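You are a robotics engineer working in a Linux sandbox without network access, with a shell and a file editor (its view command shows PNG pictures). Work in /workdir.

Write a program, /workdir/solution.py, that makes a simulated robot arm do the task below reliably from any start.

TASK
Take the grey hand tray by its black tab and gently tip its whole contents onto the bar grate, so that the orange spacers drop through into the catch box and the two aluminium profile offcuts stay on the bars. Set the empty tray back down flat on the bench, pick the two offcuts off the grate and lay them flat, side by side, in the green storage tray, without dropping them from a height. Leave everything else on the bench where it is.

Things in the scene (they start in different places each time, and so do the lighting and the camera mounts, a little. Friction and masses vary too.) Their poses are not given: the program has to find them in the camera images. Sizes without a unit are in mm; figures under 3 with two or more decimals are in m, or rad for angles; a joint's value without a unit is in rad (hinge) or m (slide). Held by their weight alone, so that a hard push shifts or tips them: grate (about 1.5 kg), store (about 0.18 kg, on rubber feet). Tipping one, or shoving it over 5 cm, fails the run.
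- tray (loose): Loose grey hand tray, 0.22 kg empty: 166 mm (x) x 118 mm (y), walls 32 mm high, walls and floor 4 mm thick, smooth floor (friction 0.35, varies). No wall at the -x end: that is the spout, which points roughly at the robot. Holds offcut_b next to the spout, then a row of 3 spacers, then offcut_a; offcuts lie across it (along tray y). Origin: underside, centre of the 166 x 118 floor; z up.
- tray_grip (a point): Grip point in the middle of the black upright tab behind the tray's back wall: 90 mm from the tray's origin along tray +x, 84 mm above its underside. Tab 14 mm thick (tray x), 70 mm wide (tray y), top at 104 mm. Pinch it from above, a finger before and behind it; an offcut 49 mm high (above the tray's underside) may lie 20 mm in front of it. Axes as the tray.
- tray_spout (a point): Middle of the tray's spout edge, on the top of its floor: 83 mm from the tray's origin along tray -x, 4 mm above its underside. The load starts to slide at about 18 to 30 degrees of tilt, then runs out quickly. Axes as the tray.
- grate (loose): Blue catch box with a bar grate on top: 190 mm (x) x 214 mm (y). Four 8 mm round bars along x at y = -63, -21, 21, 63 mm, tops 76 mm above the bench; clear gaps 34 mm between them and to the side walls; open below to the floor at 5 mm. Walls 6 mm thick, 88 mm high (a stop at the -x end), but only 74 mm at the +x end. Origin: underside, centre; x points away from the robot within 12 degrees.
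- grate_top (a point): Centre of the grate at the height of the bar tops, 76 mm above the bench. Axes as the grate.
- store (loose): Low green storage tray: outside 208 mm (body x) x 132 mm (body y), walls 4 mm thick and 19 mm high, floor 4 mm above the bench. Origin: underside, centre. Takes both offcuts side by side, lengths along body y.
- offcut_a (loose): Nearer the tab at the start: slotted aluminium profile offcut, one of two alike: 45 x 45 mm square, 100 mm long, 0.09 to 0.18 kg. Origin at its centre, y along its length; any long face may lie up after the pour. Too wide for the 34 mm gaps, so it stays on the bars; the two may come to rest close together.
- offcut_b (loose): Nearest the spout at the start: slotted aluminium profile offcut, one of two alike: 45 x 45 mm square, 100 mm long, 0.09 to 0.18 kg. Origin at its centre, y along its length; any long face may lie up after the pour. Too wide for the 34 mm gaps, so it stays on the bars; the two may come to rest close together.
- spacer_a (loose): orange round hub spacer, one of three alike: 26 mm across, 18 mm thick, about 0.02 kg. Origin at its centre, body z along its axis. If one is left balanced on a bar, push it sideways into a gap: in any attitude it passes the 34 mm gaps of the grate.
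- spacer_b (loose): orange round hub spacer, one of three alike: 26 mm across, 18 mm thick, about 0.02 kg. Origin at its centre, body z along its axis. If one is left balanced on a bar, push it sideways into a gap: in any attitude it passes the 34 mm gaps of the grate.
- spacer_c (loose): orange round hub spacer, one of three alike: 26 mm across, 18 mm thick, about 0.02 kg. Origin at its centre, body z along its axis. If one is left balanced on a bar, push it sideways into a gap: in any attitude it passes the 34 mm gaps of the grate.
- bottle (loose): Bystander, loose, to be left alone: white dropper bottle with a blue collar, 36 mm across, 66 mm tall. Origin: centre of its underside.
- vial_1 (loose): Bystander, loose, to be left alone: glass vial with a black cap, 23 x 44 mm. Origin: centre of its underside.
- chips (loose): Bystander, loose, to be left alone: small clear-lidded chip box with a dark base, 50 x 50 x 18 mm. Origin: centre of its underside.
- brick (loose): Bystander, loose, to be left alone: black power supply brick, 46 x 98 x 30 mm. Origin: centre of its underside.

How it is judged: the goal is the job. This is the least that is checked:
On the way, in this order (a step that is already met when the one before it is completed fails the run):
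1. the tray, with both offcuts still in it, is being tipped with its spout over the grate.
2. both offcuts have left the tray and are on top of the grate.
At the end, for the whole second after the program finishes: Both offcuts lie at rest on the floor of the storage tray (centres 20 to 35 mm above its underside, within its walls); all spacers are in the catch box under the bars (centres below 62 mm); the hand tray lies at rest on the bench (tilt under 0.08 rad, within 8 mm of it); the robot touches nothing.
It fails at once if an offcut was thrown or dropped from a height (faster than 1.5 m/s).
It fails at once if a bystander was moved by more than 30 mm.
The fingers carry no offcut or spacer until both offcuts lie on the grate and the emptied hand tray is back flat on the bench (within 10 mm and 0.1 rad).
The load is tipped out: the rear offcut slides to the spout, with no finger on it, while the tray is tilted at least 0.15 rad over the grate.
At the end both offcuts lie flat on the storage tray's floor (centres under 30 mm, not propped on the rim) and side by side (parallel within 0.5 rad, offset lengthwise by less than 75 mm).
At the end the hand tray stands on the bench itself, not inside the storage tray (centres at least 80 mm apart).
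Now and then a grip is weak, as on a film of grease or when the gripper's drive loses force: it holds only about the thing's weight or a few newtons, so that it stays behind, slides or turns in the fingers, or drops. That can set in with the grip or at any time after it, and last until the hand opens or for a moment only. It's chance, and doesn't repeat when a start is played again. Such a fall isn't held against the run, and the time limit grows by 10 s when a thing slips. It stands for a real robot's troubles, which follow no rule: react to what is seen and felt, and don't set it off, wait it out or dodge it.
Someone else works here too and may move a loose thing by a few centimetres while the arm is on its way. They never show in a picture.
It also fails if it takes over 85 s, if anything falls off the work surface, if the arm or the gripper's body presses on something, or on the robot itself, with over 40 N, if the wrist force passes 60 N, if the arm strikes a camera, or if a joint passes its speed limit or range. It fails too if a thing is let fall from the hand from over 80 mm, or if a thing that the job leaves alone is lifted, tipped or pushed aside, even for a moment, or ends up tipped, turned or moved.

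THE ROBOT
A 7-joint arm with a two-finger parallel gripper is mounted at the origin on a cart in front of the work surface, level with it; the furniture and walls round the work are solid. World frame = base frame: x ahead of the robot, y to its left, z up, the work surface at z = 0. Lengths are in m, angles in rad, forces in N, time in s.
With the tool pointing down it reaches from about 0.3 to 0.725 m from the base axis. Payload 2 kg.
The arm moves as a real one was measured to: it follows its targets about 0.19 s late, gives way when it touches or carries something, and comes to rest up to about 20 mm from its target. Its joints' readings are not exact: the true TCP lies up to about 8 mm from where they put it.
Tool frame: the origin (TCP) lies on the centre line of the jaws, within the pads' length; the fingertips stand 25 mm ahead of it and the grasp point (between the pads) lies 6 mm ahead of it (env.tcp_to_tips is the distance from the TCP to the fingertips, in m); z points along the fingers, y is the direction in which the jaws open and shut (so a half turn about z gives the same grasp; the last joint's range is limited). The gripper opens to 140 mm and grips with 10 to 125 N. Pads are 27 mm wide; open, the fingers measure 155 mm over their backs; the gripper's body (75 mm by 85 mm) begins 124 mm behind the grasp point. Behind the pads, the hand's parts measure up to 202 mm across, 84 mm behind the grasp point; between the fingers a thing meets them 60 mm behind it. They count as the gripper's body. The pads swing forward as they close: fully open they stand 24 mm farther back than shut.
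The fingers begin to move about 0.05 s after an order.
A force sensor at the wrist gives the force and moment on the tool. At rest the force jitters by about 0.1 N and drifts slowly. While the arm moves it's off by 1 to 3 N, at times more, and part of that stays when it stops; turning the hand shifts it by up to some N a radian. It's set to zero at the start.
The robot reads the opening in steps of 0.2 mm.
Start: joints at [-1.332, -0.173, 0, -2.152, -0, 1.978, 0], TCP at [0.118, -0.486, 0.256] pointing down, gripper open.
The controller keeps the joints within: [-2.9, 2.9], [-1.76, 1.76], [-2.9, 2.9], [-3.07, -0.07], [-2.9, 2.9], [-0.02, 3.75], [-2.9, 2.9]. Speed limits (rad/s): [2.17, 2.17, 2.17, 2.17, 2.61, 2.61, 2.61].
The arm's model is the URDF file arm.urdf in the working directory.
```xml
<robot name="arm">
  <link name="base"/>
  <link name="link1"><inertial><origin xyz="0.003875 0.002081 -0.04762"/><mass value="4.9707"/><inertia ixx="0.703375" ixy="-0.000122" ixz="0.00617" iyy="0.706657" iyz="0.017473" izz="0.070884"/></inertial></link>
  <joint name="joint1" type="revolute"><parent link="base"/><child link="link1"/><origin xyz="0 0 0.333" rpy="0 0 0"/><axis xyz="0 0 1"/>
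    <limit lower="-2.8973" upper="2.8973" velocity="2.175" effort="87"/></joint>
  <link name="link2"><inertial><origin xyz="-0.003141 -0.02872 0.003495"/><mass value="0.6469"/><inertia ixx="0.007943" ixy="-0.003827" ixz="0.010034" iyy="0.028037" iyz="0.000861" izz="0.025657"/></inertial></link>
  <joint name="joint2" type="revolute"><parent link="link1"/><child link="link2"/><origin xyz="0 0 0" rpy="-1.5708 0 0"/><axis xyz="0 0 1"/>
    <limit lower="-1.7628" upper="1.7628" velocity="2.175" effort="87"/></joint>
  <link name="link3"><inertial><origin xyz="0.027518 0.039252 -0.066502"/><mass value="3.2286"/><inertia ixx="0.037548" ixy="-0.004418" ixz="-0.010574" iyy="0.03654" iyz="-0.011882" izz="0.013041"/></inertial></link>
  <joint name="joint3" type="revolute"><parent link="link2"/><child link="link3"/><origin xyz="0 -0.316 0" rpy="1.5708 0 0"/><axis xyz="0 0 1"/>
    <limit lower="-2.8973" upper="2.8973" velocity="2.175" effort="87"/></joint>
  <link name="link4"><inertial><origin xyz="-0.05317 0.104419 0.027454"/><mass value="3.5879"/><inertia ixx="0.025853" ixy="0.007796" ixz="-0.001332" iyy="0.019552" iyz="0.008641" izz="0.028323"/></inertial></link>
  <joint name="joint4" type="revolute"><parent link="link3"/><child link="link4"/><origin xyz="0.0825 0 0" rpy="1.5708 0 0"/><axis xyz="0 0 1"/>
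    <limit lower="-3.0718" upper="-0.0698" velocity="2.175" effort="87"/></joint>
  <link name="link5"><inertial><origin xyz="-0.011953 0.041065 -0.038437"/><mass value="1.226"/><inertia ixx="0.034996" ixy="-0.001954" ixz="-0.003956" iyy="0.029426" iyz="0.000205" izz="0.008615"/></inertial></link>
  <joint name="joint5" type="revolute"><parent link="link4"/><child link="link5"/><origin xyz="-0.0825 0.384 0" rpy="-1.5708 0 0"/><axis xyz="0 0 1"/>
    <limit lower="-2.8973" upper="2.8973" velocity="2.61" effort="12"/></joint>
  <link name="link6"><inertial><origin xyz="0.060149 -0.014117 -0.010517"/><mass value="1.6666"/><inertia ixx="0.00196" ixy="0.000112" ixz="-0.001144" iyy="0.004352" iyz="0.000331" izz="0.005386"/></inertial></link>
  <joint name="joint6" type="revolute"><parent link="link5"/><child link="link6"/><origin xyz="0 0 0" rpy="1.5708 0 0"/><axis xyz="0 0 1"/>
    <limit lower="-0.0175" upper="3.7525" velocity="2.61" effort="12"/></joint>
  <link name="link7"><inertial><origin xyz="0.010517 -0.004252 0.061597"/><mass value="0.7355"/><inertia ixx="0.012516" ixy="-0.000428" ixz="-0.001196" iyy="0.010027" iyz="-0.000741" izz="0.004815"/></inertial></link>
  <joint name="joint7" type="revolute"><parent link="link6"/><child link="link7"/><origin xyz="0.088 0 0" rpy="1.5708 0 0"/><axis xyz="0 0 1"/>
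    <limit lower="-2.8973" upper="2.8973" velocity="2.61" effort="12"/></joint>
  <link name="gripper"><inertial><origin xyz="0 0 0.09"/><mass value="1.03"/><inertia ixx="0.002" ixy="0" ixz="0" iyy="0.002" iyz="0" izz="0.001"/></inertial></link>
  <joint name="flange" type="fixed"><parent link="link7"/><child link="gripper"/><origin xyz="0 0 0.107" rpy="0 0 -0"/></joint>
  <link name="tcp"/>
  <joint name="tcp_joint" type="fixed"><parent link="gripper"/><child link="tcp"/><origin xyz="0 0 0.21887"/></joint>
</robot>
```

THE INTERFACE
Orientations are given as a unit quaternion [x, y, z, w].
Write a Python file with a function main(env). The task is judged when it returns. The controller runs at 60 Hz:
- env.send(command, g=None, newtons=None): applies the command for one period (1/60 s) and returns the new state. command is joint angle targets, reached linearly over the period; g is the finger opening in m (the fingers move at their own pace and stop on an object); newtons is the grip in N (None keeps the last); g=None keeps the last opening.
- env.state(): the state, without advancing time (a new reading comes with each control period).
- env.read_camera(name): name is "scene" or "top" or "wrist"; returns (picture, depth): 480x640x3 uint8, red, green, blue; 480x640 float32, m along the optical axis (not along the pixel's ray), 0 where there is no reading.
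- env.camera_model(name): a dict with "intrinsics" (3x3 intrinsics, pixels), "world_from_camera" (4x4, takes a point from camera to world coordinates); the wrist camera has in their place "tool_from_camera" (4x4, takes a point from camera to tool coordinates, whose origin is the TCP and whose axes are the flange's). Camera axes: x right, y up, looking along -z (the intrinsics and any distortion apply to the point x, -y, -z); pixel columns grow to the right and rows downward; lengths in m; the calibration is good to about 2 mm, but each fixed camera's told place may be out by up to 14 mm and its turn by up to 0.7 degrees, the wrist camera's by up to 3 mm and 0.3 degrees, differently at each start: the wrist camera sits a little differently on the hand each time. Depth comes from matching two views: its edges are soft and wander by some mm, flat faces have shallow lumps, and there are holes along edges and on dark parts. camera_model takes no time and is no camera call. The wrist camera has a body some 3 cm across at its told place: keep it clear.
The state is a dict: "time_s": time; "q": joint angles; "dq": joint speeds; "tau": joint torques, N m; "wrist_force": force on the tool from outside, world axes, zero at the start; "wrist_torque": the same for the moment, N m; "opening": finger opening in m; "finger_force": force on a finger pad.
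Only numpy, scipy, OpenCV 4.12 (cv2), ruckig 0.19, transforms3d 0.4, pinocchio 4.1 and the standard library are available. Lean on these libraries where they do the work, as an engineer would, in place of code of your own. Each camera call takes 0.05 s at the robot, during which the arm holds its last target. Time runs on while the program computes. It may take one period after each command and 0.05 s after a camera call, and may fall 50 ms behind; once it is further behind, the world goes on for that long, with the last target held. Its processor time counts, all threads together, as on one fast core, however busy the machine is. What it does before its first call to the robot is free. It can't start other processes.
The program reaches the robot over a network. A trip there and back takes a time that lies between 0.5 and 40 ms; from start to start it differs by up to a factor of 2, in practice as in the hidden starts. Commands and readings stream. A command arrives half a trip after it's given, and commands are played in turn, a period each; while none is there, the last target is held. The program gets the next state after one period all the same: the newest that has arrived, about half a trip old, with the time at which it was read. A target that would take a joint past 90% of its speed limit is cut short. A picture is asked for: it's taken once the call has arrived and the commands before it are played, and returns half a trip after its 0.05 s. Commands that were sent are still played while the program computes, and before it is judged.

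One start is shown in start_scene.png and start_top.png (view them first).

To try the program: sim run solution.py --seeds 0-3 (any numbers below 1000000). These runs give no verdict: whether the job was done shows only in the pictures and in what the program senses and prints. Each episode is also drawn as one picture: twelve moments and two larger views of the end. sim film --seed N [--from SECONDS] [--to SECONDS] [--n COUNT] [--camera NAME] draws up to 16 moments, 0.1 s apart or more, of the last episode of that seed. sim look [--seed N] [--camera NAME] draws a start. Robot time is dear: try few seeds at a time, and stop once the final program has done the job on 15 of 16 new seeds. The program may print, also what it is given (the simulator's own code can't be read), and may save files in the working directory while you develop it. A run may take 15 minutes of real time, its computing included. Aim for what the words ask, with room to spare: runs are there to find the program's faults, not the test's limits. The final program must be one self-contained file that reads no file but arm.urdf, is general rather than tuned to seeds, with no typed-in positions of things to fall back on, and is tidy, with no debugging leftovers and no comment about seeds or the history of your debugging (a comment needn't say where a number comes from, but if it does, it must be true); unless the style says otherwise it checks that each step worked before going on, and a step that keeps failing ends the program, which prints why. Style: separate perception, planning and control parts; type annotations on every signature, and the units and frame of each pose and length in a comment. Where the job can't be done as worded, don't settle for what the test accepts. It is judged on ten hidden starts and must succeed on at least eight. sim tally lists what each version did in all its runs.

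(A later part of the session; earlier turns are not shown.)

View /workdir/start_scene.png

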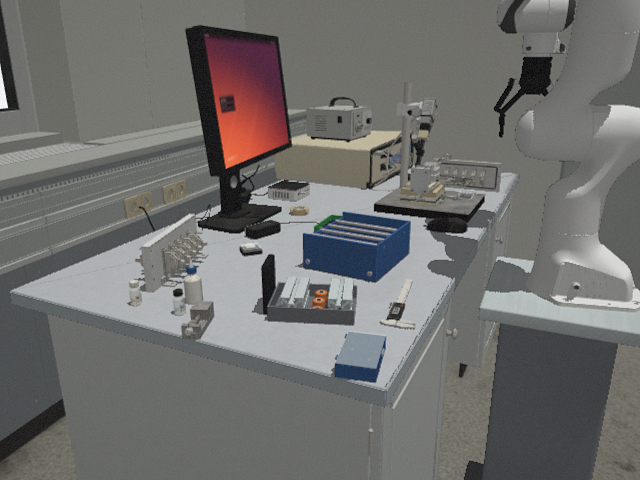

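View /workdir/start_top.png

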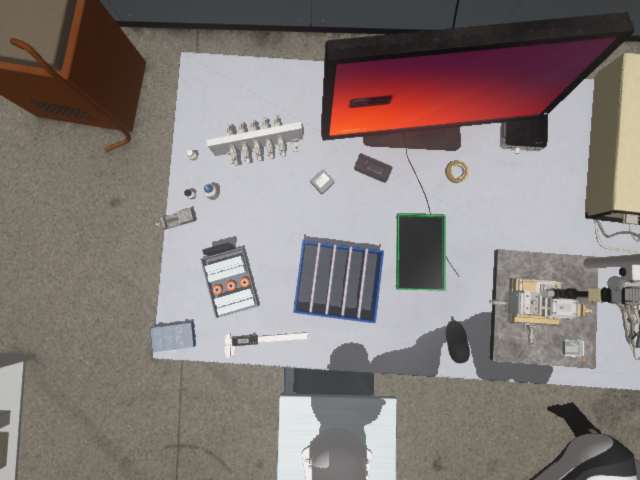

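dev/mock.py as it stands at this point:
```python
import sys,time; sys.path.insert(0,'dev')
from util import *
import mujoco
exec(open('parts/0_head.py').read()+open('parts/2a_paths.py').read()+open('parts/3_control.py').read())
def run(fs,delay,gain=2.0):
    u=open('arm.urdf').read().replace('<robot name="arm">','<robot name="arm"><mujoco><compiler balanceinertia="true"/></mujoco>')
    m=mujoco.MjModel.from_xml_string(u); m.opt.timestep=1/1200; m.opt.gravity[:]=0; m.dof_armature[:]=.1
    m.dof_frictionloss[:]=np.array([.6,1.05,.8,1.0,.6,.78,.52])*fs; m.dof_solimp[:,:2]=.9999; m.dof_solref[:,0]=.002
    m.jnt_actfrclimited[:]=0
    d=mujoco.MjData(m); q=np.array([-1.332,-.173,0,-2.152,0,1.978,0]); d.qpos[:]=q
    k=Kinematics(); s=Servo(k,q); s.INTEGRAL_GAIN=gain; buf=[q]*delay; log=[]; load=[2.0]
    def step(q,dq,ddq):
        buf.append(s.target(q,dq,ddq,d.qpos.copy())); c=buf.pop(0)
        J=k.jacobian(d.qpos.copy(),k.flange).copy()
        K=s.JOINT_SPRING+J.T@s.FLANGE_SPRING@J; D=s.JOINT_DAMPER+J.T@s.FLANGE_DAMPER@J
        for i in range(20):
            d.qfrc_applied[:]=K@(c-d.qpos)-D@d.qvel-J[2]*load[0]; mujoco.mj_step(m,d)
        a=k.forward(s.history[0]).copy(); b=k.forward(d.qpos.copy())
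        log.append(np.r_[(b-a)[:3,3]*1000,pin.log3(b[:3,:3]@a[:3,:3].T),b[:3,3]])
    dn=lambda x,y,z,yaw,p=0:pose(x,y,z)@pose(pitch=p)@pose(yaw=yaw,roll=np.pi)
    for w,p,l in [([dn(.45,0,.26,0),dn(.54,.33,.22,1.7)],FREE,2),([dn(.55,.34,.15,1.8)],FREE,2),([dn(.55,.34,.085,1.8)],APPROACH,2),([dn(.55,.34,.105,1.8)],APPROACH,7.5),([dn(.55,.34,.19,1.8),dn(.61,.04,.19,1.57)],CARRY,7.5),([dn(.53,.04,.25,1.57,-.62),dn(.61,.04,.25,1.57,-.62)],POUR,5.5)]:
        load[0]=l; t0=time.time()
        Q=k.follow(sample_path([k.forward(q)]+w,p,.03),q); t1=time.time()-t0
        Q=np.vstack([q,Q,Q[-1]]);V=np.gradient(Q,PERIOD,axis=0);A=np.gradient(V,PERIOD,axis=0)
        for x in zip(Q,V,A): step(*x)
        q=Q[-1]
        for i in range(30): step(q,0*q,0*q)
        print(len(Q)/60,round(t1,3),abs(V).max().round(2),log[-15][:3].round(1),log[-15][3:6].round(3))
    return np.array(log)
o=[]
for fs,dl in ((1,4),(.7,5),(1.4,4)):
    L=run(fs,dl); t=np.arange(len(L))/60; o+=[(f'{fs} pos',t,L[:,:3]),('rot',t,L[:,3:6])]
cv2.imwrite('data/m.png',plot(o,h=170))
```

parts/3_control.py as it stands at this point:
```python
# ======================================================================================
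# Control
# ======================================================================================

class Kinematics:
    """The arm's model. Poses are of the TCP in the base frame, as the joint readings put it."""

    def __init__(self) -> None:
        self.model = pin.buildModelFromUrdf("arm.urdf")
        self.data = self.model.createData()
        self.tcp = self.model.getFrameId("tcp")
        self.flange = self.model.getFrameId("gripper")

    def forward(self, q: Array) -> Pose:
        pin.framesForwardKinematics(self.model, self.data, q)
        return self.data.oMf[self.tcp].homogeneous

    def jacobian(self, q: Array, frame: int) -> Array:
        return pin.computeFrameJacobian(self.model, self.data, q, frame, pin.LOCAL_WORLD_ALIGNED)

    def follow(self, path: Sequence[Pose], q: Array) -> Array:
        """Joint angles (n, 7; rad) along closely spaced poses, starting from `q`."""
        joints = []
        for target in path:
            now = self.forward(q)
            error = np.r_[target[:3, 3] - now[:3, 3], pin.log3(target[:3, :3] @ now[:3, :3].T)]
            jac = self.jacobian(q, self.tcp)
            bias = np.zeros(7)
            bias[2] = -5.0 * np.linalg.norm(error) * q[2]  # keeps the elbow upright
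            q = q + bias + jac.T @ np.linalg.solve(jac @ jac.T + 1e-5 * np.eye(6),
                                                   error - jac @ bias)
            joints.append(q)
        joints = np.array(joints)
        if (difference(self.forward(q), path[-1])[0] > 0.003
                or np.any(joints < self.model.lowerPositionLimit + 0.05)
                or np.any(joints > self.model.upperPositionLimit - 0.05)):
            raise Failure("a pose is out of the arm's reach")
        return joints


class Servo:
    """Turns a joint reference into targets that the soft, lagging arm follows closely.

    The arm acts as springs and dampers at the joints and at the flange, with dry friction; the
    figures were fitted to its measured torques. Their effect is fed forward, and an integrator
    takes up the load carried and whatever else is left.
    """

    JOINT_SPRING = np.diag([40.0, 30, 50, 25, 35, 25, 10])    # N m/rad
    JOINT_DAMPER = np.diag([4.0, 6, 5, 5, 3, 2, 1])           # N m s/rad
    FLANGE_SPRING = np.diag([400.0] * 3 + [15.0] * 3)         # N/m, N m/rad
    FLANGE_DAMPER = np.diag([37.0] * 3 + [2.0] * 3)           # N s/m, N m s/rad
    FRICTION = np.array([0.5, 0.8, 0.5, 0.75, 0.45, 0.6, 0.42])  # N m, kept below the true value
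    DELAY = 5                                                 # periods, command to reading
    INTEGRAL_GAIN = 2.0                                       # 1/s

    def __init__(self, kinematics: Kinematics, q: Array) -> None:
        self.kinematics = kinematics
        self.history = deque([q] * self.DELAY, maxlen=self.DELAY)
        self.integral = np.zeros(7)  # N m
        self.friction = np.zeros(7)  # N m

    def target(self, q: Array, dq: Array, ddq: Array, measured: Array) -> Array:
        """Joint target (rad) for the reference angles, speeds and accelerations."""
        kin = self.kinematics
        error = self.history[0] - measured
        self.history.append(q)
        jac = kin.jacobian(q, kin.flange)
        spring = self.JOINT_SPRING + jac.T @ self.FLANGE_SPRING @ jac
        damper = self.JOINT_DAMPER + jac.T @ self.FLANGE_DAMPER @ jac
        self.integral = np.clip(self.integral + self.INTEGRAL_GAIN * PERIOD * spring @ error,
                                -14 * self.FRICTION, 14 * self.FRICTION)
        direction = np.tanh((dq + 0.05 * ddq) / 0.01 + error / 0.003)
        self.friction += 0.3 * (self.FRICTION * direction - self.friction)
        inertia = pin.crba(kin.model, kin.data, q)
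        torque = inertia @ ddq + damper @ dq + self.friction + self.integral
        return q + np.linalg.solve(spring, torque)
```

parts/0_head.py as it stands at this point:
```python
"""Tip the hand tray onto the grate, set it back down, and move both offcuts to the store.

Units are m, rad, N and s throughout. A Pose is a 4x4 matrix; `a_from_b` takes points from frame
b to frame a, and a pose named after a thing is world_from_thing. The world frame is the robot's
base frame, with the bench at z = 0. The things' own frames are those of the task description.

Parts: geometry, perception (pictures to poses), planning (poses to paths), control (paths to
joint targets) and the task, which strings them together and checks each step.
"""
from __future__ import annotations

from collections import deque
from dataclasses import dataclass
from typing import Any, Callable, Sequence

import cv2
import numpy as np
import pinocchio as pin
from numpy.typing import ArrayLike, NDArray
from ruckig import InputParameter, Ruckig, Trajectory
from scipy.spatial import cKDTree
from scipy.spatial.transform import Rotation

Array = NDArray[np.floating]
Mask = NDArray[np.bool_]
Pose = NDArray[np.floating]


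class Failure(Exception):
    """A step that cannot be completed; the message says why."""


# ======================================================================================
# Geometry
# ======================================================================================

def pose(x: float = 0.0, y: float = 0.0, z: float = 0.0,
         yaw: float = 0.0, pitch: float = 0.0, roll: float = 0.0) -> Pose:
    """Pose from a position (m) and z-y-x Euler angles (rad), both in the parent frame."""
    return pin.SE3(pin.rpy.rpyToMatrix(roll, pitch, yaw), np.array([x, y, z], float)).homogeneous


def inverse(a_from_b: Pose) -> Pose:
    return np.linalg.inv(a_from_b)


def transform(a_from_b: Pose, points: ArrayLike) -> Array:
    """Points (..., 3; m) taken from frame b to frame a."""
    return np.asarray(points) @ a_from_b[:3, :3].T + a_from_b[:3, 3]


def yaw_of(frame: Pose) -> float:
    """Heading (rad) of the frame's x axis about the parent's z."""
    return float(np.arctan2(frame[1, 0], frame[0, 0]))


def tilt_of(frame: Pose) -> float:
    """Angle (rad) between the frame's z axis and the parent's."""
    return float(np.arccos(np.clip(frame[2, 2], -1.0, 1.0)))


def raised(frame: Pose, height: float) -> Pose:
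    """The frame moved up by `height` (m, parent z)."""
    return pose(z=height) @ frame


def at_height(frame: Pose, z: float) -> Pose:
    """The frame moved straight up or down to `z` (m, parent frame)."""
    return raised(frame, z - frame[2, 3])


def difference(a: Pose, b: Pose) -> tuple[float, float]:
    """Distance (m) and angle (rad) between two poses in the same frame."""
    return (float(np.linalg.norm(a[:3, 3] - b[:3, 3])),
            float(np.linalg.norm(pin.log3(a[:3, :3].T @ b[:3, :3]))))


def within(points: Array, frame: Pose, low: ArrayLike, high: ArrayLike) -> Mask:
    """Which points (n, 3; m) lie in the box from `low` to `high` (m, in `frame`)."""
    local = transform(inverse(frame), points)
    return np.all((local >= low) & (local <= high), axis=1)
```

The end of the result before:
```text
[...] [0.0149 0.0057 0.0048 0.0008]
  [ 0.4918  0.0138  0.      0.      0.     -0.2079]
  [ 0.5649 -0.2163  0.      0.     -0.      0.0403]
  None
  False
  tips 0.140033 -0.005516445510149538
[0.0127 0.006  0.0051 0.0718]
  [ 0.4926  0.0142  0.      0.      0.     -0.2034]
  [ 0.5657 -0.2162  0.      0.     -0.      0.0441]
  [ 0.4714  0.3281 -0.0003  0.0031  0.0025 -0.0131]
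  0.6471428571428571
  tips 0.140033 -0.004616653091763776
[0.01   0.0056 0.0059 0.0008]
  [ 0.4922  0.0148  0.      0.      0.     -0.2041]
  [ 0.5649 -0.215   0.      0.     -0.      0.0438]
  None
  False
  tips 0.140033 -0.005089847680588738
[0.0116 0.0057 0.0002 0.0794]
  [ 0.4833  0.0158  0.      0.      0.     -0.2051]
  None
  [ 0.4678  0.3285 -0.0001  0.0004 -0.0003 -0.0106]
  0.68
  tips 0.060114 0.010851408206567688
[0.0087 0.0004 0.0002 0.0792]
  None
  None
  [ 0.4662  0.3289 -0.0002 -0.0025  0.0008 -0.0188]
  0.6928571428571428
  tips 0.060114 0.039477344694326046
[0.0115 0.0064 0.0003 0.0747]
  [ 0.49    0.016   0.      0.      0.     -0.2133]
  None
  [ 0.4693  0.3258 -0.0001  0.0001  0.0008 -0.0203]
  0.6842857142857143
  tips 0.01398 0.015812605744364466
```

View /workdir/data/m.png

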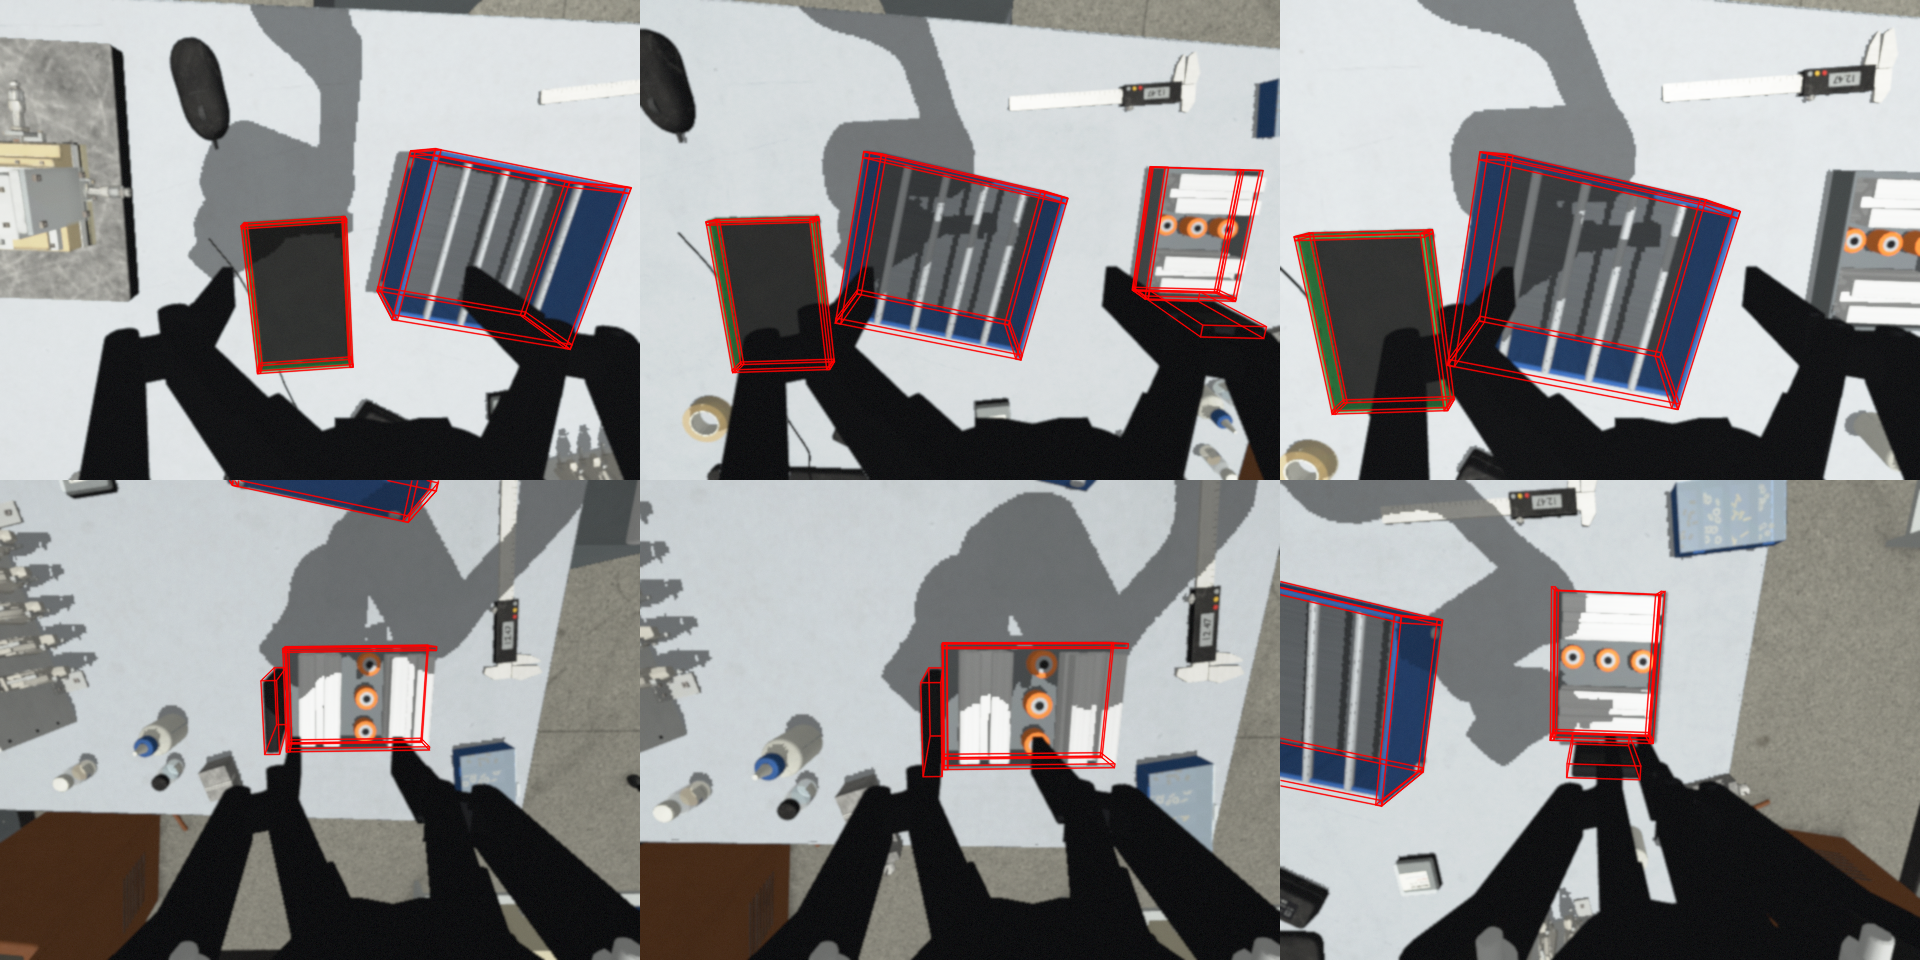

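```bash
cd /workdir; cat > parts/1b_perception.py <<'E'
def tray_is_empty(view: View, tray: Pose) -> bool:
    """Whether nothing stands on the tray's floor."""
    inside = within(view.points, tray, (-0.078, -0.047, 0.013), (0.070, 0.047, 0.055))
    return np.count_nonzero(inside & ~view.black) < 60


CELL = 0.0025  # m, of the height map that offcuts are searched in


def offcut_template(yaw: float) -> Array:
    """What an offcut's top looks like from above: two ribs, a slot, and nothing past the ends."""
    x, y = (np.indices((51, 51)) - 25) * CELL
    across = np.abs(x * np.cos(yaw) + y * np.sin(yaw))
    along = np.abs(y * np.cos(yaw) - x * np.sin(yaw))
    ribs = (along < 0.05) & (across > 0.006) & (across < 0.0215)
    slot = (along < 0.05) & (across < 0.0035)
    ends = (along > 0.052) & (along < 0.058) & (across < 0.0215)
    return ((ribs - 2.0 * slot - 1.0 * ends) / ribs.sum()).astype(np.float32)


OFFCUT_TEMPLATES = [(yaw, offcut_template(yaw)) for yaw in np.radians(np.arange(-90, 90, 6))]


def slot_up(offcut: Pose) -> Pose:
    """The same offcut, its frame turned so that z is its uppermost face and x points ahead."""
    turns = [offcut @ pose(pitch=k * np.pi / 2) for k in range(4)]
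    offcut = max(turns, key=lambda turn: turn[2, 2])
    return offcut if offcut[0, 0] >= 0 else offcut @ pose(yaw=np.pi)


def track_offcut(view: View, guess: Pose) -> Pose | None:
    """An offcut's pose within a few mm of `guess`, if its top is seen there."""
    usable = view.points[view.grey & near(view.points, guess[:3, 3], 0.08)]
    share = 0.0
    for low, high, scales in (((-0.025, -0.062, -0.004), (0.025, 0.062, 0.04), (0.008, 0.004)),
                              ((-0.023, -0.055, 0.0), (0.023, 0.055, 0.028), (0.003, 0.002))):
        points = usable[within(usable, guess, low, high)]
        if len(points) < 400:
            return None
        guess, share = fit(OFFCUT, points, guess, view.camera, False, scales)
    top = usable[within(usable, guess, (-0.0225, -0.05, 0.018), (0.0225, 0.05, 0.027))]
    patches = np.unique(np.floor(transform(inverse(guess), top)[:, :2] / (0.0113, 0.0101)), axis=0)
    return slot_up(guess) if share > 0.75 and len(patches) >= 28 else None


def find_offcuts(view: View, grate: Pose, store: Pose, tray: Pose) -> list[Pose]:
    """Poses of the offcuts that lie on or round the grate and the store."""
    points = view.points[view.grey & (view.height > 0.03) & (view.height < 0.16)]
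    points = points[near(points, grate[:3, 3], 0.23) | near(points, store[:3, 3], 0.19)]
    points = points[~within(points, grate, (-0.10, -0.112, 0.0), (0.10, 0.112, 0.092))]
    points = points[~within(points, tray, TRAY_BOUNDS[0] - 0.008, TRAY_BOUNDS[1] + 0.008)]
    found = []
    for group in clusters(points, 0.008)[:4]:
        if len(group) < 400:
            break
        origin = group[:, :2].min(axis=0) - 4 * CELL
        cells = ((group[:, :2] - origin) / CELL).astype(int)
        heights = np.zeros(cells.max(axis=0) + 5, np.float32)
        np.maximum.at(heights, (cells[:, 0], cells[:, 1]), group[:, 2])
        heights = cv2.morphologyEx(heights, cv2.MORPH_CLOSE, np.ones((2, 2), np.uint8), anchor=(0, 0)) if False else heights
        ridge = cv2.morphologyEx(heights, cv2.MORPH_CLOSE, np.ones((9, 9), np.uint8))
        top = ((heights > 0) & (heights > ridge - 0.004)).astype(np.float32)
        for _ in range(2):
            scores = np.array([cv2.filter2D(top, -1, template, borderType=cv2.BORDER_CONSTANT)
                               for _, template in OFFCUT_TEMPLATES])
            k, i, j = np.unravel_index(scores.argmax(), scores.shape)
            if scores[k, i, j] < 0.4:
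                break
            guess = pose(*(origin + (np.array([i, j]) + 0.5) * CELL), yaw=OFFCUT_TEMPLATES[k][0])
            own = within(group, guess, (-0.024, -0.052, 0.0), (0.024, 0.052, 1.0))
            top[cells[own, 0], cells[own, 1]] = 0.0
            offcut = track_offcut(view, guess @ top_face(transform(inverse(guess), group[own])))
            if offcut is not None:
                found.append(offcut)
    return found


def top_face(points: Array) -> Pose:
    """Pose of an offcut centred under z, in the frame of the `points` (m) on its top."""
    basis = np.c_[points[:, :2], np.ones(len(points))]
    keep = np.ones(len(points), bool)
    for band in (0.003, 0.003, 0.002, 0.002):
        plane = np.linalg.lstsq(basis[keep], points[keep, 2], rcond=None)[0]
        keep = points[:, 2] > basis @ plane - band
    return (pose(z=plane[2], pitch=-np.arctan(plane[0]), roll=np.arctan(plane[1]))
            @ pose(z=-OFFCUT_HALF))


def stranded_spacers(view: View, grate: Pose) -> list[Array]:
    """World positions (m) of the tops of the spacers that have not dropped through the bars."""
    orange = view.points[view.orange]
    high = orange[within(orange, grate, (-0.10, -0.11, 0.064), (0.10, 0.11, 0.16))]
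    return [np.r_[outline(group, 0)[:2, 3], np.percentile(group[:, 2], 90)]
            for group in clusters(high, 0.003) if len(group) > 40]


E
sed -i '/anchor=(0, 0)) if False/d' parts/1b_perception.py
cat > parts/2b_plans.py <<'E'
DOWN = pose(roll=np.pi)   # a tool that points down, its x along the parent's x
QUARTER = pose(yaw=np.pi / 2)

# tray_from_tool: jaws along the tray, fingertips 44 mm down the tab, clear above the load.
TAB_GRASP = pose(x=0.090, z=0.085) @ QUARTER @ DOWN
TAB_THICKNESS = 0.014
CARRY_HEIGHT = 0.104      # of a carried thing's underside: above the grate's walls
OVER_OFFCUTS = 0.138      # the same, above offcuts that lie on the bars
SPOUT_HEIGHT = BAR_TOP + 0.005
SPOUT_START = -0.030      # grate x: leaves room for one offcut before the stop
SPOUT_END = 0.058         # grate x: leaves room for both, with the spacers between
SAFE_TILT = 0.20          # rad, short of where the load starts to slide
POUR_TILT = 0.63          # rad, well past it
PAD_OVERLAP = 0.026       # of the pads on an offcut: the fingertips stay above the store's rim
OFFCUT_PITCH = 0.070      # between the centres of the offcuts in the store


def fingertips(opening: float) -> float:
    """How far (m) the fingertips stand ahead of the TCP at an opening (m); the pads swing."""
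    return 0.025 - (0.1 - np.sqrt(0.1 ** 2 - (opening / 2 - 0.005) ** 2))


def upright(frame: Pose, lean: float = 0.0) -> Pose:
    """The world pose turned about its origin until its z is within `lean` (rad) of vertical."""
    axis = np.cross(frame[:3, 2], [0.0, 0.0, 1.0])
    turn = axis / (np.linalg.norm(axis) + 1e-9) * max(0.0, tilt_of(frame) - lean)
    result = frame.copy()
    result[:3, :3] = pin.exp3(turn) @ frame[:3, :3]
    return result


def tab_grasp(tray: Pose) -> Pose:
    """World pose of the tool on the tab; on a tilted tray the jaws pull the tab straight."""
    tab = tray @ TAB_GRASP @ DOWN
    leans_out = tab[0, 2] > 0
    return upright(tab, 0.25 if leans_out else 0.6) @ DOWN


def pouring(grate: Pose, x: float, z: float, tilt: float) -> Pose:
    """World pose of the spout at `x`, `z` (m, grate frame), tipped down by `tilt` (rad)."""
    return grate @ pose(x=x, z=z, pitch=-tilt)


def tray_spot(home: Pose, obstacles: Array, grate: Pose) -> Pose:
    """The world pose nearest to `home` where the tray clears the grate and `obstacles` (m)."""
    rim = np.vstack([np.linspace(wall[0], wall[1], 40) for wall in GRATE])
    blocked = cKDTree(np.vstack([obstacles, transform(grate, rim)])[:, :2])
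    footprint = np.mgrid[-0.083:0.098:0.015, -0.059:0.060:0.0147, 0:1].reshape(3, -1).T
    spots = [home @ pose(x, y) for x in np.arange(-3, 4) * 0.012 for y in np.arange(-4, 5) * 0.012]

    def cost(spot: Pose) -> float:
        clearance = blocked.query(transform(spot, footprint)[:, :2])[0].min()
        return difference(spot, home)[0] + 10 * max(0.0, 0.025 - clearance)

    return min(spots, key=cost)


@dataclass
class Grasp:
    """A way to pick an offcut; widths in m."""
    offcut_from_tool: Pose
    width: float
    opening: float

    def tool(self, offcut: Pose) -> Pose:
        """World pose of the tool; it leans with a tilted offcut, but only so far."""
        return upright(offcut, 0.5) @ self.offcut_from_tool


def points_in_the_way(points: Array, tool: Pose, grasp: Grasp) -> int:
    """How many world points (m) the fingers would meet coming down to `tool` and closing."""
    x, y, z = transform(inverse(tool), points).T
    behind = fingertips(grasp.width) + 0.003 - z
    outer = np.minimum(grasp.opening / 2 + 0.011 + 0.3 * behind, 0.105)
    inner = np.where(behind < 0.07, grasp.width / 2 + 0.006, 0.0)
    thick = np.interp(behind, (0.05, 0.12), (0.017, 0.045))
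    return int(np.count_nonzero((behind > 0) & (np.abs(x) < thick)
                                & (np.abs(y) >= inner) & (np.abs(y) < outer)))


def offcut_grasp(view: View, offcut: Pose) -> Grasp | None:
    """A grasp with room for the fingers: by the ends if possible, since offcuts may lie close."""
    points = view.points[near(view.points, offcut[:3, 3], 0.16)]
    options = [(0.100, opening, 0.0, 0.0) for opening in (0.136, 0.118)]
    options += [(0.045, opening, np.pi / 2, shift)
                for opening in (0.080, 0.062) for shift in (0.0, 0.015, -0.015)]
    for width, opening, turn, shift in options:
        if yaw_of(offcut) + turn > np.pi / 2 + 0.6:
            turn -= np.pi
        height = OFFCUT_HALF - PAD_OVERLAP + fingertips(width)
        grasp = Grasp(pose(y=shift, z=height, yaw=turn) @ DOWN, width, opening)
        if points_in_the_way(points, grasp.tool(offcut), grasp) < 25:
            return grasp
    return None


def is_stored(offcut: Pose, store: Pose) -> bool:
    """Whether an offcut lies flat on the store's floor, along its y."""
    local = inverse(store) @ offcut
    return bool(abs(local[0, 3]) < 0.085 and abs(local[1, 3]) < 0.018
                and local[2, 3] < STORE_FLOOR + OFFCUT_HALF + 0.003
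                and tilt_of(local) < 0.08 and abs(local[0, 1]) < 0.2)


def store_slot(store: Pose, held: Pose, others: Sequence[Pose]) -> Pose:
    """World pose for the `held` offcut in the store, beside any of the `others` that is there."""
    x = OFFCUT_PITCH / 2
    for other in others:
        taken, y, _ = transform(inverse(store), other[:3, 3])
        if abs(taken) < 0.12 and abs(y) < 0.10:
            skew = 0.05 * abs((inverse(store) @ other)[0, 1])
            x = np.clip(taken - np.copysign(OFFCUT_PITCH + skew, taken), -0.068, 0.068)
    slots = [store @ pose(x=x, z=STORE_FLOOR + OFFCUT_HALF, yaw=yaw) for yaw in (0.0, np.pi)]
    return min(slots, key=lambda slot: difference(slot, held)[1])


def carry_height(view: View, offcut: Pose, slot: Pose) -> float:
    """World z (m) of an offcut's centre at which it clears everything on its way to `slot`."""
    points = view.points[~within(view.points, offcut, *(1.12 * OFFCUT_BOUNDS))]
    start, way = offcut[:2, 3], slot[:2, 3] - offcut[:2, 3]
    share = np.clip((points[:, :2] - start) @ way / (way @ way + 1e-9), 0.0, 1.0)
    close = np.linalg.norm(points[:, :2] - start - share[:, None] * way, axis=1) < 0.07
    heights = np.sort(np.r_[np.full(30, 2 * OFFCUT_HALF), points[close, 2]])
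    return max(heights[-30] + 0.017 + OFFCUT_HALF, offcut[2, 3] + 0.03)


def spacer_push(spacer: Array, grate: Pose, offcuts: Sequence[Pose]) -> tuple[Pose, Pose]:
    """World poses of the shut tool before and after it pushes a spacer sideways into a gap.

    `spacer` is the world position (m) of its top; it lies on a bar or on one of the `offcuts`.
    """
    x, y, top = transform(inverse(grate), spacer)
    bar = BAR_Y[np.abs(BAR_Y - y).argmin()]
    side = np.sign(y - bar) if abs(y - bar) > 0.004 else -np.sign(bar)
    gap, support = bar + side * 0.021, BAR_TOP
    for offcut in offcuts:
        if top > offcut[2, 3] + 0.03 and near(spacer[None], offcut[:3, 3], 0.06)[0]:
            middle = transform(inverse(grate), offcut[:3, 3])[1]
            side = -np.copysign(1.0, middle)
            gap, support = middle + side * 0.058, offcut[2, 3] + OFFCUT_HALF
    z = support + 0.004 + fingertips(0.0)
    reach = SPACER_RADIUS + 0.009  # from the tool's axis to the centre of a spacer it touches
    return (grate @ pose(x, y - side * (reach + 0.008), z) @ DOWN,
            grate @ pose(x, gap - side * (reach - 0.002), z) @ DOWN)


E
cat > parts/3b_arm.py <<'E'
class Setback(Exception):
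    """A step went wrong in a way that another try may mend."""


class Arm:
    """Moves, grips and looks. Poses are in the world frame, levelled by the last wrist picture."""

    COLLISION_FORCE = 22.0  # N
    JOINT_SPEED = 1.4       # rad/s

    def __init__(self, env: Any, kinematics: Kinematics) -> None:
        self.env = env
        self.kinematics = kinematics
        self.camera = env.camera_model("wrist")
        self.state = env.state()
        self.q = np.array(self.state["q"])  # the reference
        self.servo = Servo(kinematics, self.q)
        self.forces = deque([np.zeros(3)], maxlen=6)
        self.turn = np.eye(3)               # corrects the tool's attitude as the joints give it
        self.lift = 0.0                     # m, corrects its height
        self.width = float(self.state["opening"])
        self.newtons = 40.0

    @property
    def opening(self) -> float:
        return float(self.state["opening"])

    @property
    def force(self) -> Array:
        """Smoothed force on the tool (N, world axes)."""
        return np.mean(self.forces, axis=0)

    @property
    def tool(self) -> Pose:
        return self._corrected(self.kinematics.forward(np.array(self.state["q"])), self.turn,
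                               self.lift)

    @staticmethod
    def _corrected(tool: Array, turn: Array, lift: float) -> Array:
        tool = tool.copy()
        tool[..., :3, :3] = turn @ tool[..., :3, :3]
        tool[..., 2, 3] += lift
        return tool

    def _step(self, q: Array, dq: Array, ddq: Array) -> None:
        self.q = q
        target = self.servo.target(q, dq, ddq, np.array(self.state["q"]))
        self.state = self.env.send(target, self.width, self.newtons)
        self.forces.append(np.array(self.state["wrist_force"]))

    def hold(self, seconds: float) -> None:
        for _ in range(round(seconds / PERIOD)):
            self._step(self.q, np.zeros(7), np.zeros(7))

    def settle(self, tolerance: float = 0.003) -> None:
        """Waits briefly for the TCP to come to rest within `tolerance` (m) of its reference."""
        reference = self.kinematics.forward(self.q)
        self.hold(0.1)
        for _ in range(36):
            error = difference(reference, self.kinematics.forward(np.array(self.state["q"])))[0]
            if error < tolerance and np.abs(self.state["dq"]).max() < 0.02:
                return
            self.hold(PERIOD)

    def move(self, waypoints: Sequence[Pose], pace: Pace, frame: Pose | None = None,
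             blend: float = 0.02, until: Callable[[], bool] | None = None) -> bool:
        """Takes the tool, or a `frame` it carries (tool_from_frame), through world `waypoints`.

        Stops where it is, and returns True, as soon as `until` holds.
        """
        frame = np.eye(4) if frame is None else frame
        start = self._corrected(self.kinematics.forward(self.q), self.turn, self.lift) @ frame
        path = sample_path([start, *waypoints], pace, blend) @ inverse(frame)
        joints = self.kinematics.follow(self._corrected(path, self.turn.T, -self.lift), self.q)
        joints = np.vstack([self.q, joints, joints[-1]])
        excess = np.abs(np.diff(joints, axis=0)).max() / PERIOD / self.JOINT_SPEED
        if excess > 1:
            ticks = np.linspace(0, len(joints) - 1, int(len(joints) * excess) + 1)
            joints = CubicSpline(np.arange(len(joints)), joints)(ticks)
        speeds = np.gradient(joints, PERIOD, axis=0)
        integral, force = self.servo.integral, self.force
        for q, dq, ddq in zip(joints, speeds, np.gradient(speeds, PERIOD, axis=0)):
            self._step(q, dq, ddq)
            collided = np.linalg.norm(self.force) > max(self.COLLISION_FORCE,
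                                                        np.linalg.norm(force) + 5.0)
            if collided or (until is not None and until()):
                self.q = np.array(self.state["q"])
                self.servo.restart(self.q, integral)
                self.hold(0.1)
                if collided:
                    raise Setback("the hand ran into something")
                return True
        return False

    def lower(self, target: Pose, pace: Pace, newtons: float, frame: Pose | None = None) -> bool:
        """Moves to `target`, but stops (True) once it is pushed up by more than `newtons`."""
        limit = self.force[2] + newtons
        return self.move([target], pace, frame, until=lambda: self.force[2] > limit)

    def set_fingers(self, width: float, newtons: float | None = None) -> None:
        """Orders an opening (m), which the fingers take up during the moves that follow."""
        self.width = width
        self.newtons = self.newtons if newtons is None else newtons

    def await_fingers(self) -> float:
        """Waits until the fingers stand still and returns their opening (m)."""
        self.hold(0.15)
        openings = deque(maxlen=6)
        for _ in range(120):
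            self.hold(PERIOD)
            openings.append(self.opening)
            if len(openings) == openings.maxlen and np.ptp(openings) < 0.0005:
                break
        return self.opening

    def look(self) -> View:
        """A wrist picture, taken at rest; the bench in it corrects the tool's pose."""
        self.settle()
        picture, depth = self.env.read_camera("wrist")
        self.state = self.env.state()
        tool = self.tool
        view, correction = make_view(picture, depth, self.camera["intrinsics"],
                                     tool @ self.camera["tool_from_camera"], tool)
        self.turn = correction[:3, :3] @ self.turn
        self.lift += (correction @ tool)[2, 3] - tool[2, 3]
        return view

    def look_from_above(self) -> View:
        camera = self.env.camera_model("top")
        return make_view(*self.env.read_camera("top"), camera["intrinsics"],
                         camera["world_from_camera"])[0]


E
python - <<'E'
p='parts/3_control.py'; s=open(p).read()
s=s.replace('''    def target(self''','''    def restart(self, q: Array, integral: Array) -> None:
        """Takes up a new reference `q` (rad) at rest, with an earlier `integral` (N m)."""
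        self.history.extend([q] * self.DELAY)
        self.integral = integral

    def target(self''')
open(p,'w').write(s)
p='parts/0_head.py'; s=open(p).read()
s=s.replace("from scipy.spatial import","from scipy.interpolate import CubicSpline\nfrom scipy.spatial import")
open(p,'w').write(s)
E
cat > parts/4_task.py <<'E'
# ======================================================================================
# The task
# ======================================================================================

TRIES = 5
TAB_NEWTONS = 110.0
OFFCUT_NEWTONS = 50.0


class Job:
    """The steps of the task, and what is known of the scene (world poses)."""

    def __init__(self, arm: Arm) -> None:
        self.arm = arm
        load, self.grate, self.store = survey(arm.look_from_above())
        self.tray = pose(load[0], load[1], yaw=np.arctan2(load[1], load[0]) / 2)
        self.home: Pose | None = None       # where the tray stood at first
        self.obstacles = np.zeros((0, 3))   # world points of what stands round it
        self.tool_from_tray = inverse(TAB_GRASP)
        self.tipping = False                # the load may have begun to slide
        self.emptied = False

    def run(self) -> None:
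        self.arm.set_fingers(0.09)
        self.arm.move([self.grate @ pose(z=0.26) @ DOWN, self.tray_viewpoint()], FREE, blend=0.2)
        self.retry("emptying the tray", self.empty_tray, self.let_go_of_tray)
        self.retry("storing the offcuts", self.store_offcuts, self.back_off)
        self.report("done")

    def report(self, message: str) -> None:
        print(f"{self.arm.state['time_s']:5.1f} s  {message}")

    def retry(self, name: str, step: Callable[[], None], recover: Callable[[], None]) -> None:
        for _ in range(TRIES):
            try:
                return step()
            except Setback as setback:
                self.report(f"{name}: {setback}")
            try:
                recover()
            except Setback as setback:
                self.report(f"recovering: {setback}")
        raise Failure(f"{name} failed {TRIES} times")

    def look(self) -> View:
        """A wrist picture; the grate and the store are updated if they show."""
        view = self.arm.look()
        grate, store = locate_grate(view, self.grate), locate_store(view, self.store)
        self.grate = self.grate if grate is None else grate
        self.store = self.store if store is None else store
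        return view

    def back_off(self) -> None:
        """Opens the fingers a little and draws the hand up out of the way."""
        self.arm.set_fingers(min(0.14, self.arm.opening + 0.025))
        self.arm.await_fingers()
        tool = self.arm.tool
        self.arm.move([tool @ pose(z=-0.06)], CARRY)

    # ---- the tray ------------------------------------------------------------------------

    def empty_tray(self) -> None:
        self.take_tray()
        if not self.emptied:
            self.carry_tray_to_grate()
            self.pour()
        self.put_tray_back()

    def tray_viewpoint(self) -> Pose:
        """A tool pose from which the wrist camera sees the whole tray."""
        tab = upright(self.tray @ TAB_TOP)
        return tab @ pose(x=-0.02, z=0.11) @ QUARTER @ DOWN

    def sight_tray(self) -> View:
        """Finds the tray near where it was last known, from higher up if need be."""
        self.arm.set_fingers(0.09)
        for height in (0.0, 0.10):
            self.arm.move([raised(self.tray_viewpoint(), height)], FREE)
            view = self.look()
            tray = find_tray(view, self.tray[:3, 3])
            if tray is not None:
                self.tray = tray
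                return view
        raise Setback("the tray is not in sight")

    def take_tray(self) -> None:
        """Pinches the tab, making sure before each advance that the tray is still there."""
        arm = self.arm
        view = self.sight_tray()
        if self.home is None:
            self.home = at_height(upright(self.tray), 0.0)
            own = within(view.points, self.tray, TRAY_BOUNDS[0] - 0.015, TRAY_BOUNDS[1] + 0.015)
            self.obstacles = thinned(view.points[~own & ~view.blue & (view.height > 0.005)], 6000)
        arm.set_fingers(0.056)
        for _ in range(3):
            arm.move([tab_grasp(self.tray) @ pose(z=-0.062)], CARRY)
            tray = find_tray(self.look(), self.tray[:3, 3])
            if tray is None:
                raise Setback("the tray is no longer in sight")
            moved, self.tray = difference(tray, self.tray)[0], tray
            if moved < 0.008:
                break
        if arm.lower(tab_grasp(self.tray), APPROACH, 9.0):
            raise Setback("a finger met something on the way to the tab")
        tray, share = track_tray(self.look(), self.tray)
        if share < 0.5 or difference(tray @ TAB_TOP, self.tray @ TAB_TOP)[0] > 0.008:
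            raise Setback("the tray has moved")
        arm.set_fingers(0.0, TAB_NEWTONS)
        if abs(arm.await_fingers() - TAB_THICKNESS) > 0.005:
            raise Setback(f"the fingers shut to {arm.opening * 1000:.0f} mm, not on the tab")
        self.tool_from_tray = inverse(TAB_GRASP)
        self.tool_from_tray[:3, 3] = (inverse(arm.tool) @ tray @ TAB_GRASP @ inverse(TAB_GRASP))[:3, 3]
        self.move_tray([raised(arm.tool @ self.tool_from_tray @ SPOUT, 0.02)], APPROACH)
        self.check_tray(0.009)
        self.report("holding the tray")

    def tab_is_lost(self) -> bool:
        return abs(self.arm.opening - TAB_THICKNESS) > 0.006

    def move_tray(self, spouts: Sequence[Pose], pace: Pace, blend: float = 0.02) -> None:
        """Takes the spout through world poses, and stops if the tab leaves the fingers."""
        lost = self.arm.move(spouts, pace, self.tool_from_tray @ SPOUT, blend, self.tab_is_lost)
        self.tray = self.arm.tool @ self.tool_from_tray
        if lost:
            raise Setback("the tab slipped from the fingers")

    def check_tray(self, allowed: float = 0.006) -> View:
        """Measures how the tray hangs in the hand; the tab may have crept by `allowed` (m)."""
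        view = self.look()
        expected = self.arm.tool @ self.tool_from_tray
        tray, share = track_tray(view, expected)
        if share < 0.5:
            raise Setback("the tray is not where the hand should hold it")
        self.tray, self.tool_from_tray = tray, inverse(self.arm.tool) @ tray
        shift, turn = difference(tray @ TAB_GRASP, expected @ TAB_GRASP)
        if shift > allowed or turn > 0.10:
            raise Setback(f"the tray slipped by {shift * 1000:.0f} mm and {turn:.2f} rad")
        return view

    def carry_tray_to_grate(self) -> None:
        spout = upright(self.tray) @ SPOUT
        over = pouring(self.grate, SPOUT_START, CARRY_HEIGHT, 0.0)
        self.move_tray([at_height(spout, CARRY_HEIGHT), over], CARRY, 0.012)
        self.check_tray()

    def pour(self) -> None:
        """Tips the tray with its spout just above the bars, then draws it from under the load."""
        self.move_tray([pouring(self.grate, SPOUT_START, CARRY_HEIGHT, 0.05),
                        pouring(self.grate, SPOUT_START, SPOUT_HEIGHT + 0.003, SAFE_TILT)], APPROACH)
        self.check_tray()
        self.tipping = True
        for tilt in (POUR_TILT, POUR_TILT + 0.15):
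            self.move_tray([pouring(self.grate, SPOUT_START, SPOUT_HEIGHT, SAFE_TILT + 0.03),
                            pouring(self.grate, SPOUT_START + 0.01, SPOUT_HEIGHT, tilt - 0.06),
                            pouring(self.grate, SPOUT_END, SPOUT_HEIGHT, tilt)], POUR, 0.005)
            self.move_tray([pouring(self.grate, SPOUT_END + 0.01, OVER_OFFCUTS, tilt)], APPROACH)
            if tray_is_empty(self.check_tray(), self.tray):
                self.emptied = True
                self.report("the tray is empty")
                return
        raise Failure("the load does not slide out of the tray")

    def put_tray_back(self) -> None:
        spot = tray_spot(self.home, self.obstacles, self.grate) @ SPOUT
        spout = self.tray @ SPOUT
        self.move_tray([at_height(spout, OVER_OFFCUTS), at_height(spot, OVER_OFFCUTS),
                        at_height(spot, 0.02)], CARRY, 0.025)
        self.check_tray()
        self.arm.lower(at_height(spot, -0.003), TOUCH, 6.0, self.tool_from_tray @ SPOUT)
        self.arm.hold(0.2)
        self.back_off()
        tray = find_tray(self.look(), spot[:3, 3])
        if tray is None:
            raise Setback("the tray is not where it was put")
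        self.tray = tray
        if tilt_of(tray) > 0.04 or abs(tray[2, 3]) > 0.005:
            raise Setback("the tray does not stand flat on the bench")
        self.report("the tray is back on the bench")

    def let_go_of_tray(self) -> None:
        raise Failure("no recovery yet")

    # ---- the offcuts ---------------------------------------------------------------------

    def view_from(self, frame: Pose, height: float) -> tuple[View, list[Pose]]:
        """Looks down on `frame` with the TCP at `height` (m); also gives the offcuts in sight."""
        self.arm.set_fingers(0.14)
        target = frame @ pose(x=0.01, z=height) @ DOWN
        self.arm.move([at_height(self.arm.tool, max(self.arm.tool[2, 3], 0.18)), target], FREE,
                      blend=0.04)
        view = self.look()
        return view, find_offcuts(view, self.grate, self.store, self.tray)

    def store_offcuts(self) -> None:
        stored = []
        for _ in range(2):
            view, offcuts = self.view_from(self.grate, 0.21)
            print(stranded_spacers(view, self.grate))
            loose = [o for o in offcuts if not is_stored(o, self.store)]
            if not loose:
                raise Failure("no offcut")
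            offcut = max(loose, key=lambda o: o[0, 3])
            self.move_offcut(view, offcut, stored)
            view, stored = self.view_from(self.store, 0.18)
            stored = [o for o in stored if is_stored(o, self.store)]
            self.report(f"{len(stored)} stored")
        view, offcuts = self.view_from(self.grate, 0.21)
        print(stranded_spacers(view, self.grate))

    def move_offcut(self, view: View, offcut: Pose, others: Sequence[Pose]) -> None:
        arm = self.arm
        grasp = offcut_grasp(view, offcut)
        if grasp is None:
            raise Failure("there is no room for the fingers round an offcut")
        arm.set_fingers(grasp.opening)
        arm.move([grasp.tool(offcut) @ pose(z=-0.035)], CARRY)
        offcut = track_offcut(self.look(), offcut)
        if offcut is None:
            raise Setback("the offcut has moved")
        if arm.lower(grasp.tool(offcut), APPROACH, 9.0):
            raise Setback("a finger met something on the way to an offcut")
        arm.settle()
        arm.set_fingers(0.0, OFFCUT_NEWTONS)
        if abs(arm.await_fingers() - grasp.width) > 0.005:
            raise Setback(f"the fingers shut to {arm.opening * 1000:.0f} mm, not on the offcut")
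        held = inverse(grasp.tool(offcut)) @ offcut
        slot = store_slot(self.store, offcut, others)
        height = carry_height(view, offcut, slot)
        lost = lambda: abs(arm.opening - grasp.width) > 0.006
        if arm.move([at_height(offcut, height), at_height(slot, height), raised(slot, 0.055)], CARRY, held, 0.012, lost):
            raise Setback("lost")
        view = self.look()
        offcut = track_offcut(view, arm.tool @ held)
        if offcut is None:
            raise Setback("the offcut is not in the hand")
        held = inverse(arm.tool) @ offcut
        slot = store_slot(self.store, offcut, others)
        arm.move([raised(slot, 0.03), raised(slot, 0.008)], APPROACH, held)
        arm.lower(raised(slot, -0.002), TOUCH, 5.0, held)
        arm.hold(0.2)
        self.back_off()


def main(env: Any) -> None:
    try:
        Job(Arm(env, Kinematics())).run()
    except (Failure, Setback) as failure:
        print(f"Stopped: {failure}")
E
cat > dev/rec_tail.py <<'E'


_main=main
def main(env):
    import pickle,time,traceback
    R=dict(log=[],shots=[],cams={n:env.camera_model(n) for n in('top','wrist')})
    H={}
    class E:
        def __getattr__(s,k): return getattr(env,k)
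        def send(s,c,g=None,n=None):
            j=H.get('job')
            if j is not None and 'fault' in globals(): g,n=fault(j,g,n)
            st=env.send(c,g,n); R['log'].append((c,st,H['arm'].q if 'arm' in H else c,g)); return st
        def read_camera(s,n):
            r=env.read_camera(n); j=H.get('job')
            R['shots'].append(dict(name=n,rgb=r[0],dep=r[1],st=env.state(),tool=H['arm'].tool,known=j and (j.grate,j.store,j.tray))); return r
    try:
        H['arm']=Arm(E(),Kinematics()); H['job']=Job(H['arm']); H['job'].run()
    except (Failure,Setback) as f: print('Stopped:',f)
    except Exception: print(traceback.format_exc())
    fn='/workdir/data/rec_%d.pkl'%int(time.time()*1000%1e10); print(fn)
    pickle.dump(R,open(fn,'wb'))
E
cat > dev/build.sh <<'E'
cd /workdir; export LC_ALL=C; cat parts/*.py > solution.py; cat solution.py dev/rec_tail.py > dev/rec.py
E
LC_ALL=C ls parts; sh dev/build.sh; time sim run dev/rec.py --seeds 0
```

```text
0_head.py
1_perception.py
1b_perception.py
2a_paths.py
2b_plans.py
3_control.py
3b_arm.py
4_task.py
seed 0: ran (1.37 s)
  peaks (forces smoothed over 0.04 s; joint_speed as a share of its limit): {'wrist_N': 0.07, 'joint_speed': 0.0}
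  printed:
    Traceback (most recent call last):
      File "/workdir/dev/rec.py", line 1111, in main
        H['arm']=Arm(E(),Kinematics()); H['job']=Job(H['arm']); H['job'].run()
                                                 ~~~^^^^^^^^^^
      File "/workdir/dev/rec.py", line 861, in __init__
        self.tray = pose(load[0], load[1], yaw=np.arctan2(load[1], load[0]) / 2)
                    ~~~~^^^^^^^^^^^^^^^^^^^^^^^^^^^^^^^^^^^^^^^^^^^^^^^^^^^^^^^^
      File "/workdir/dev/rec.py", line 41, in pose
        return pin.SE3(pin.rpy.rpyToMatrix(roll, pitch, yaw), np.array([x, y, z], float)).homogeneous
                       ~~~~~~~~~~~~~~~~~~~^^^^^^^^^^^^^^^^^^
    Boost.Python.ArgumentError: Python argument types in
        None.rpyToMatrix(float, float, numpy.float32)
    did not match C++ signature:
        rpyToMatrix(Eigen::MatrixBase<Eigen::Matrix<double, 3, 1, 0, 3, 1> > rpy)
        rpyToMatrix(double roll, double pitch, double yaw)
    
    /workdir/data/rec_9215641140.pkl
1 run

real	0m3.058s
user	0m0.030s
sys	0m0.013s
```

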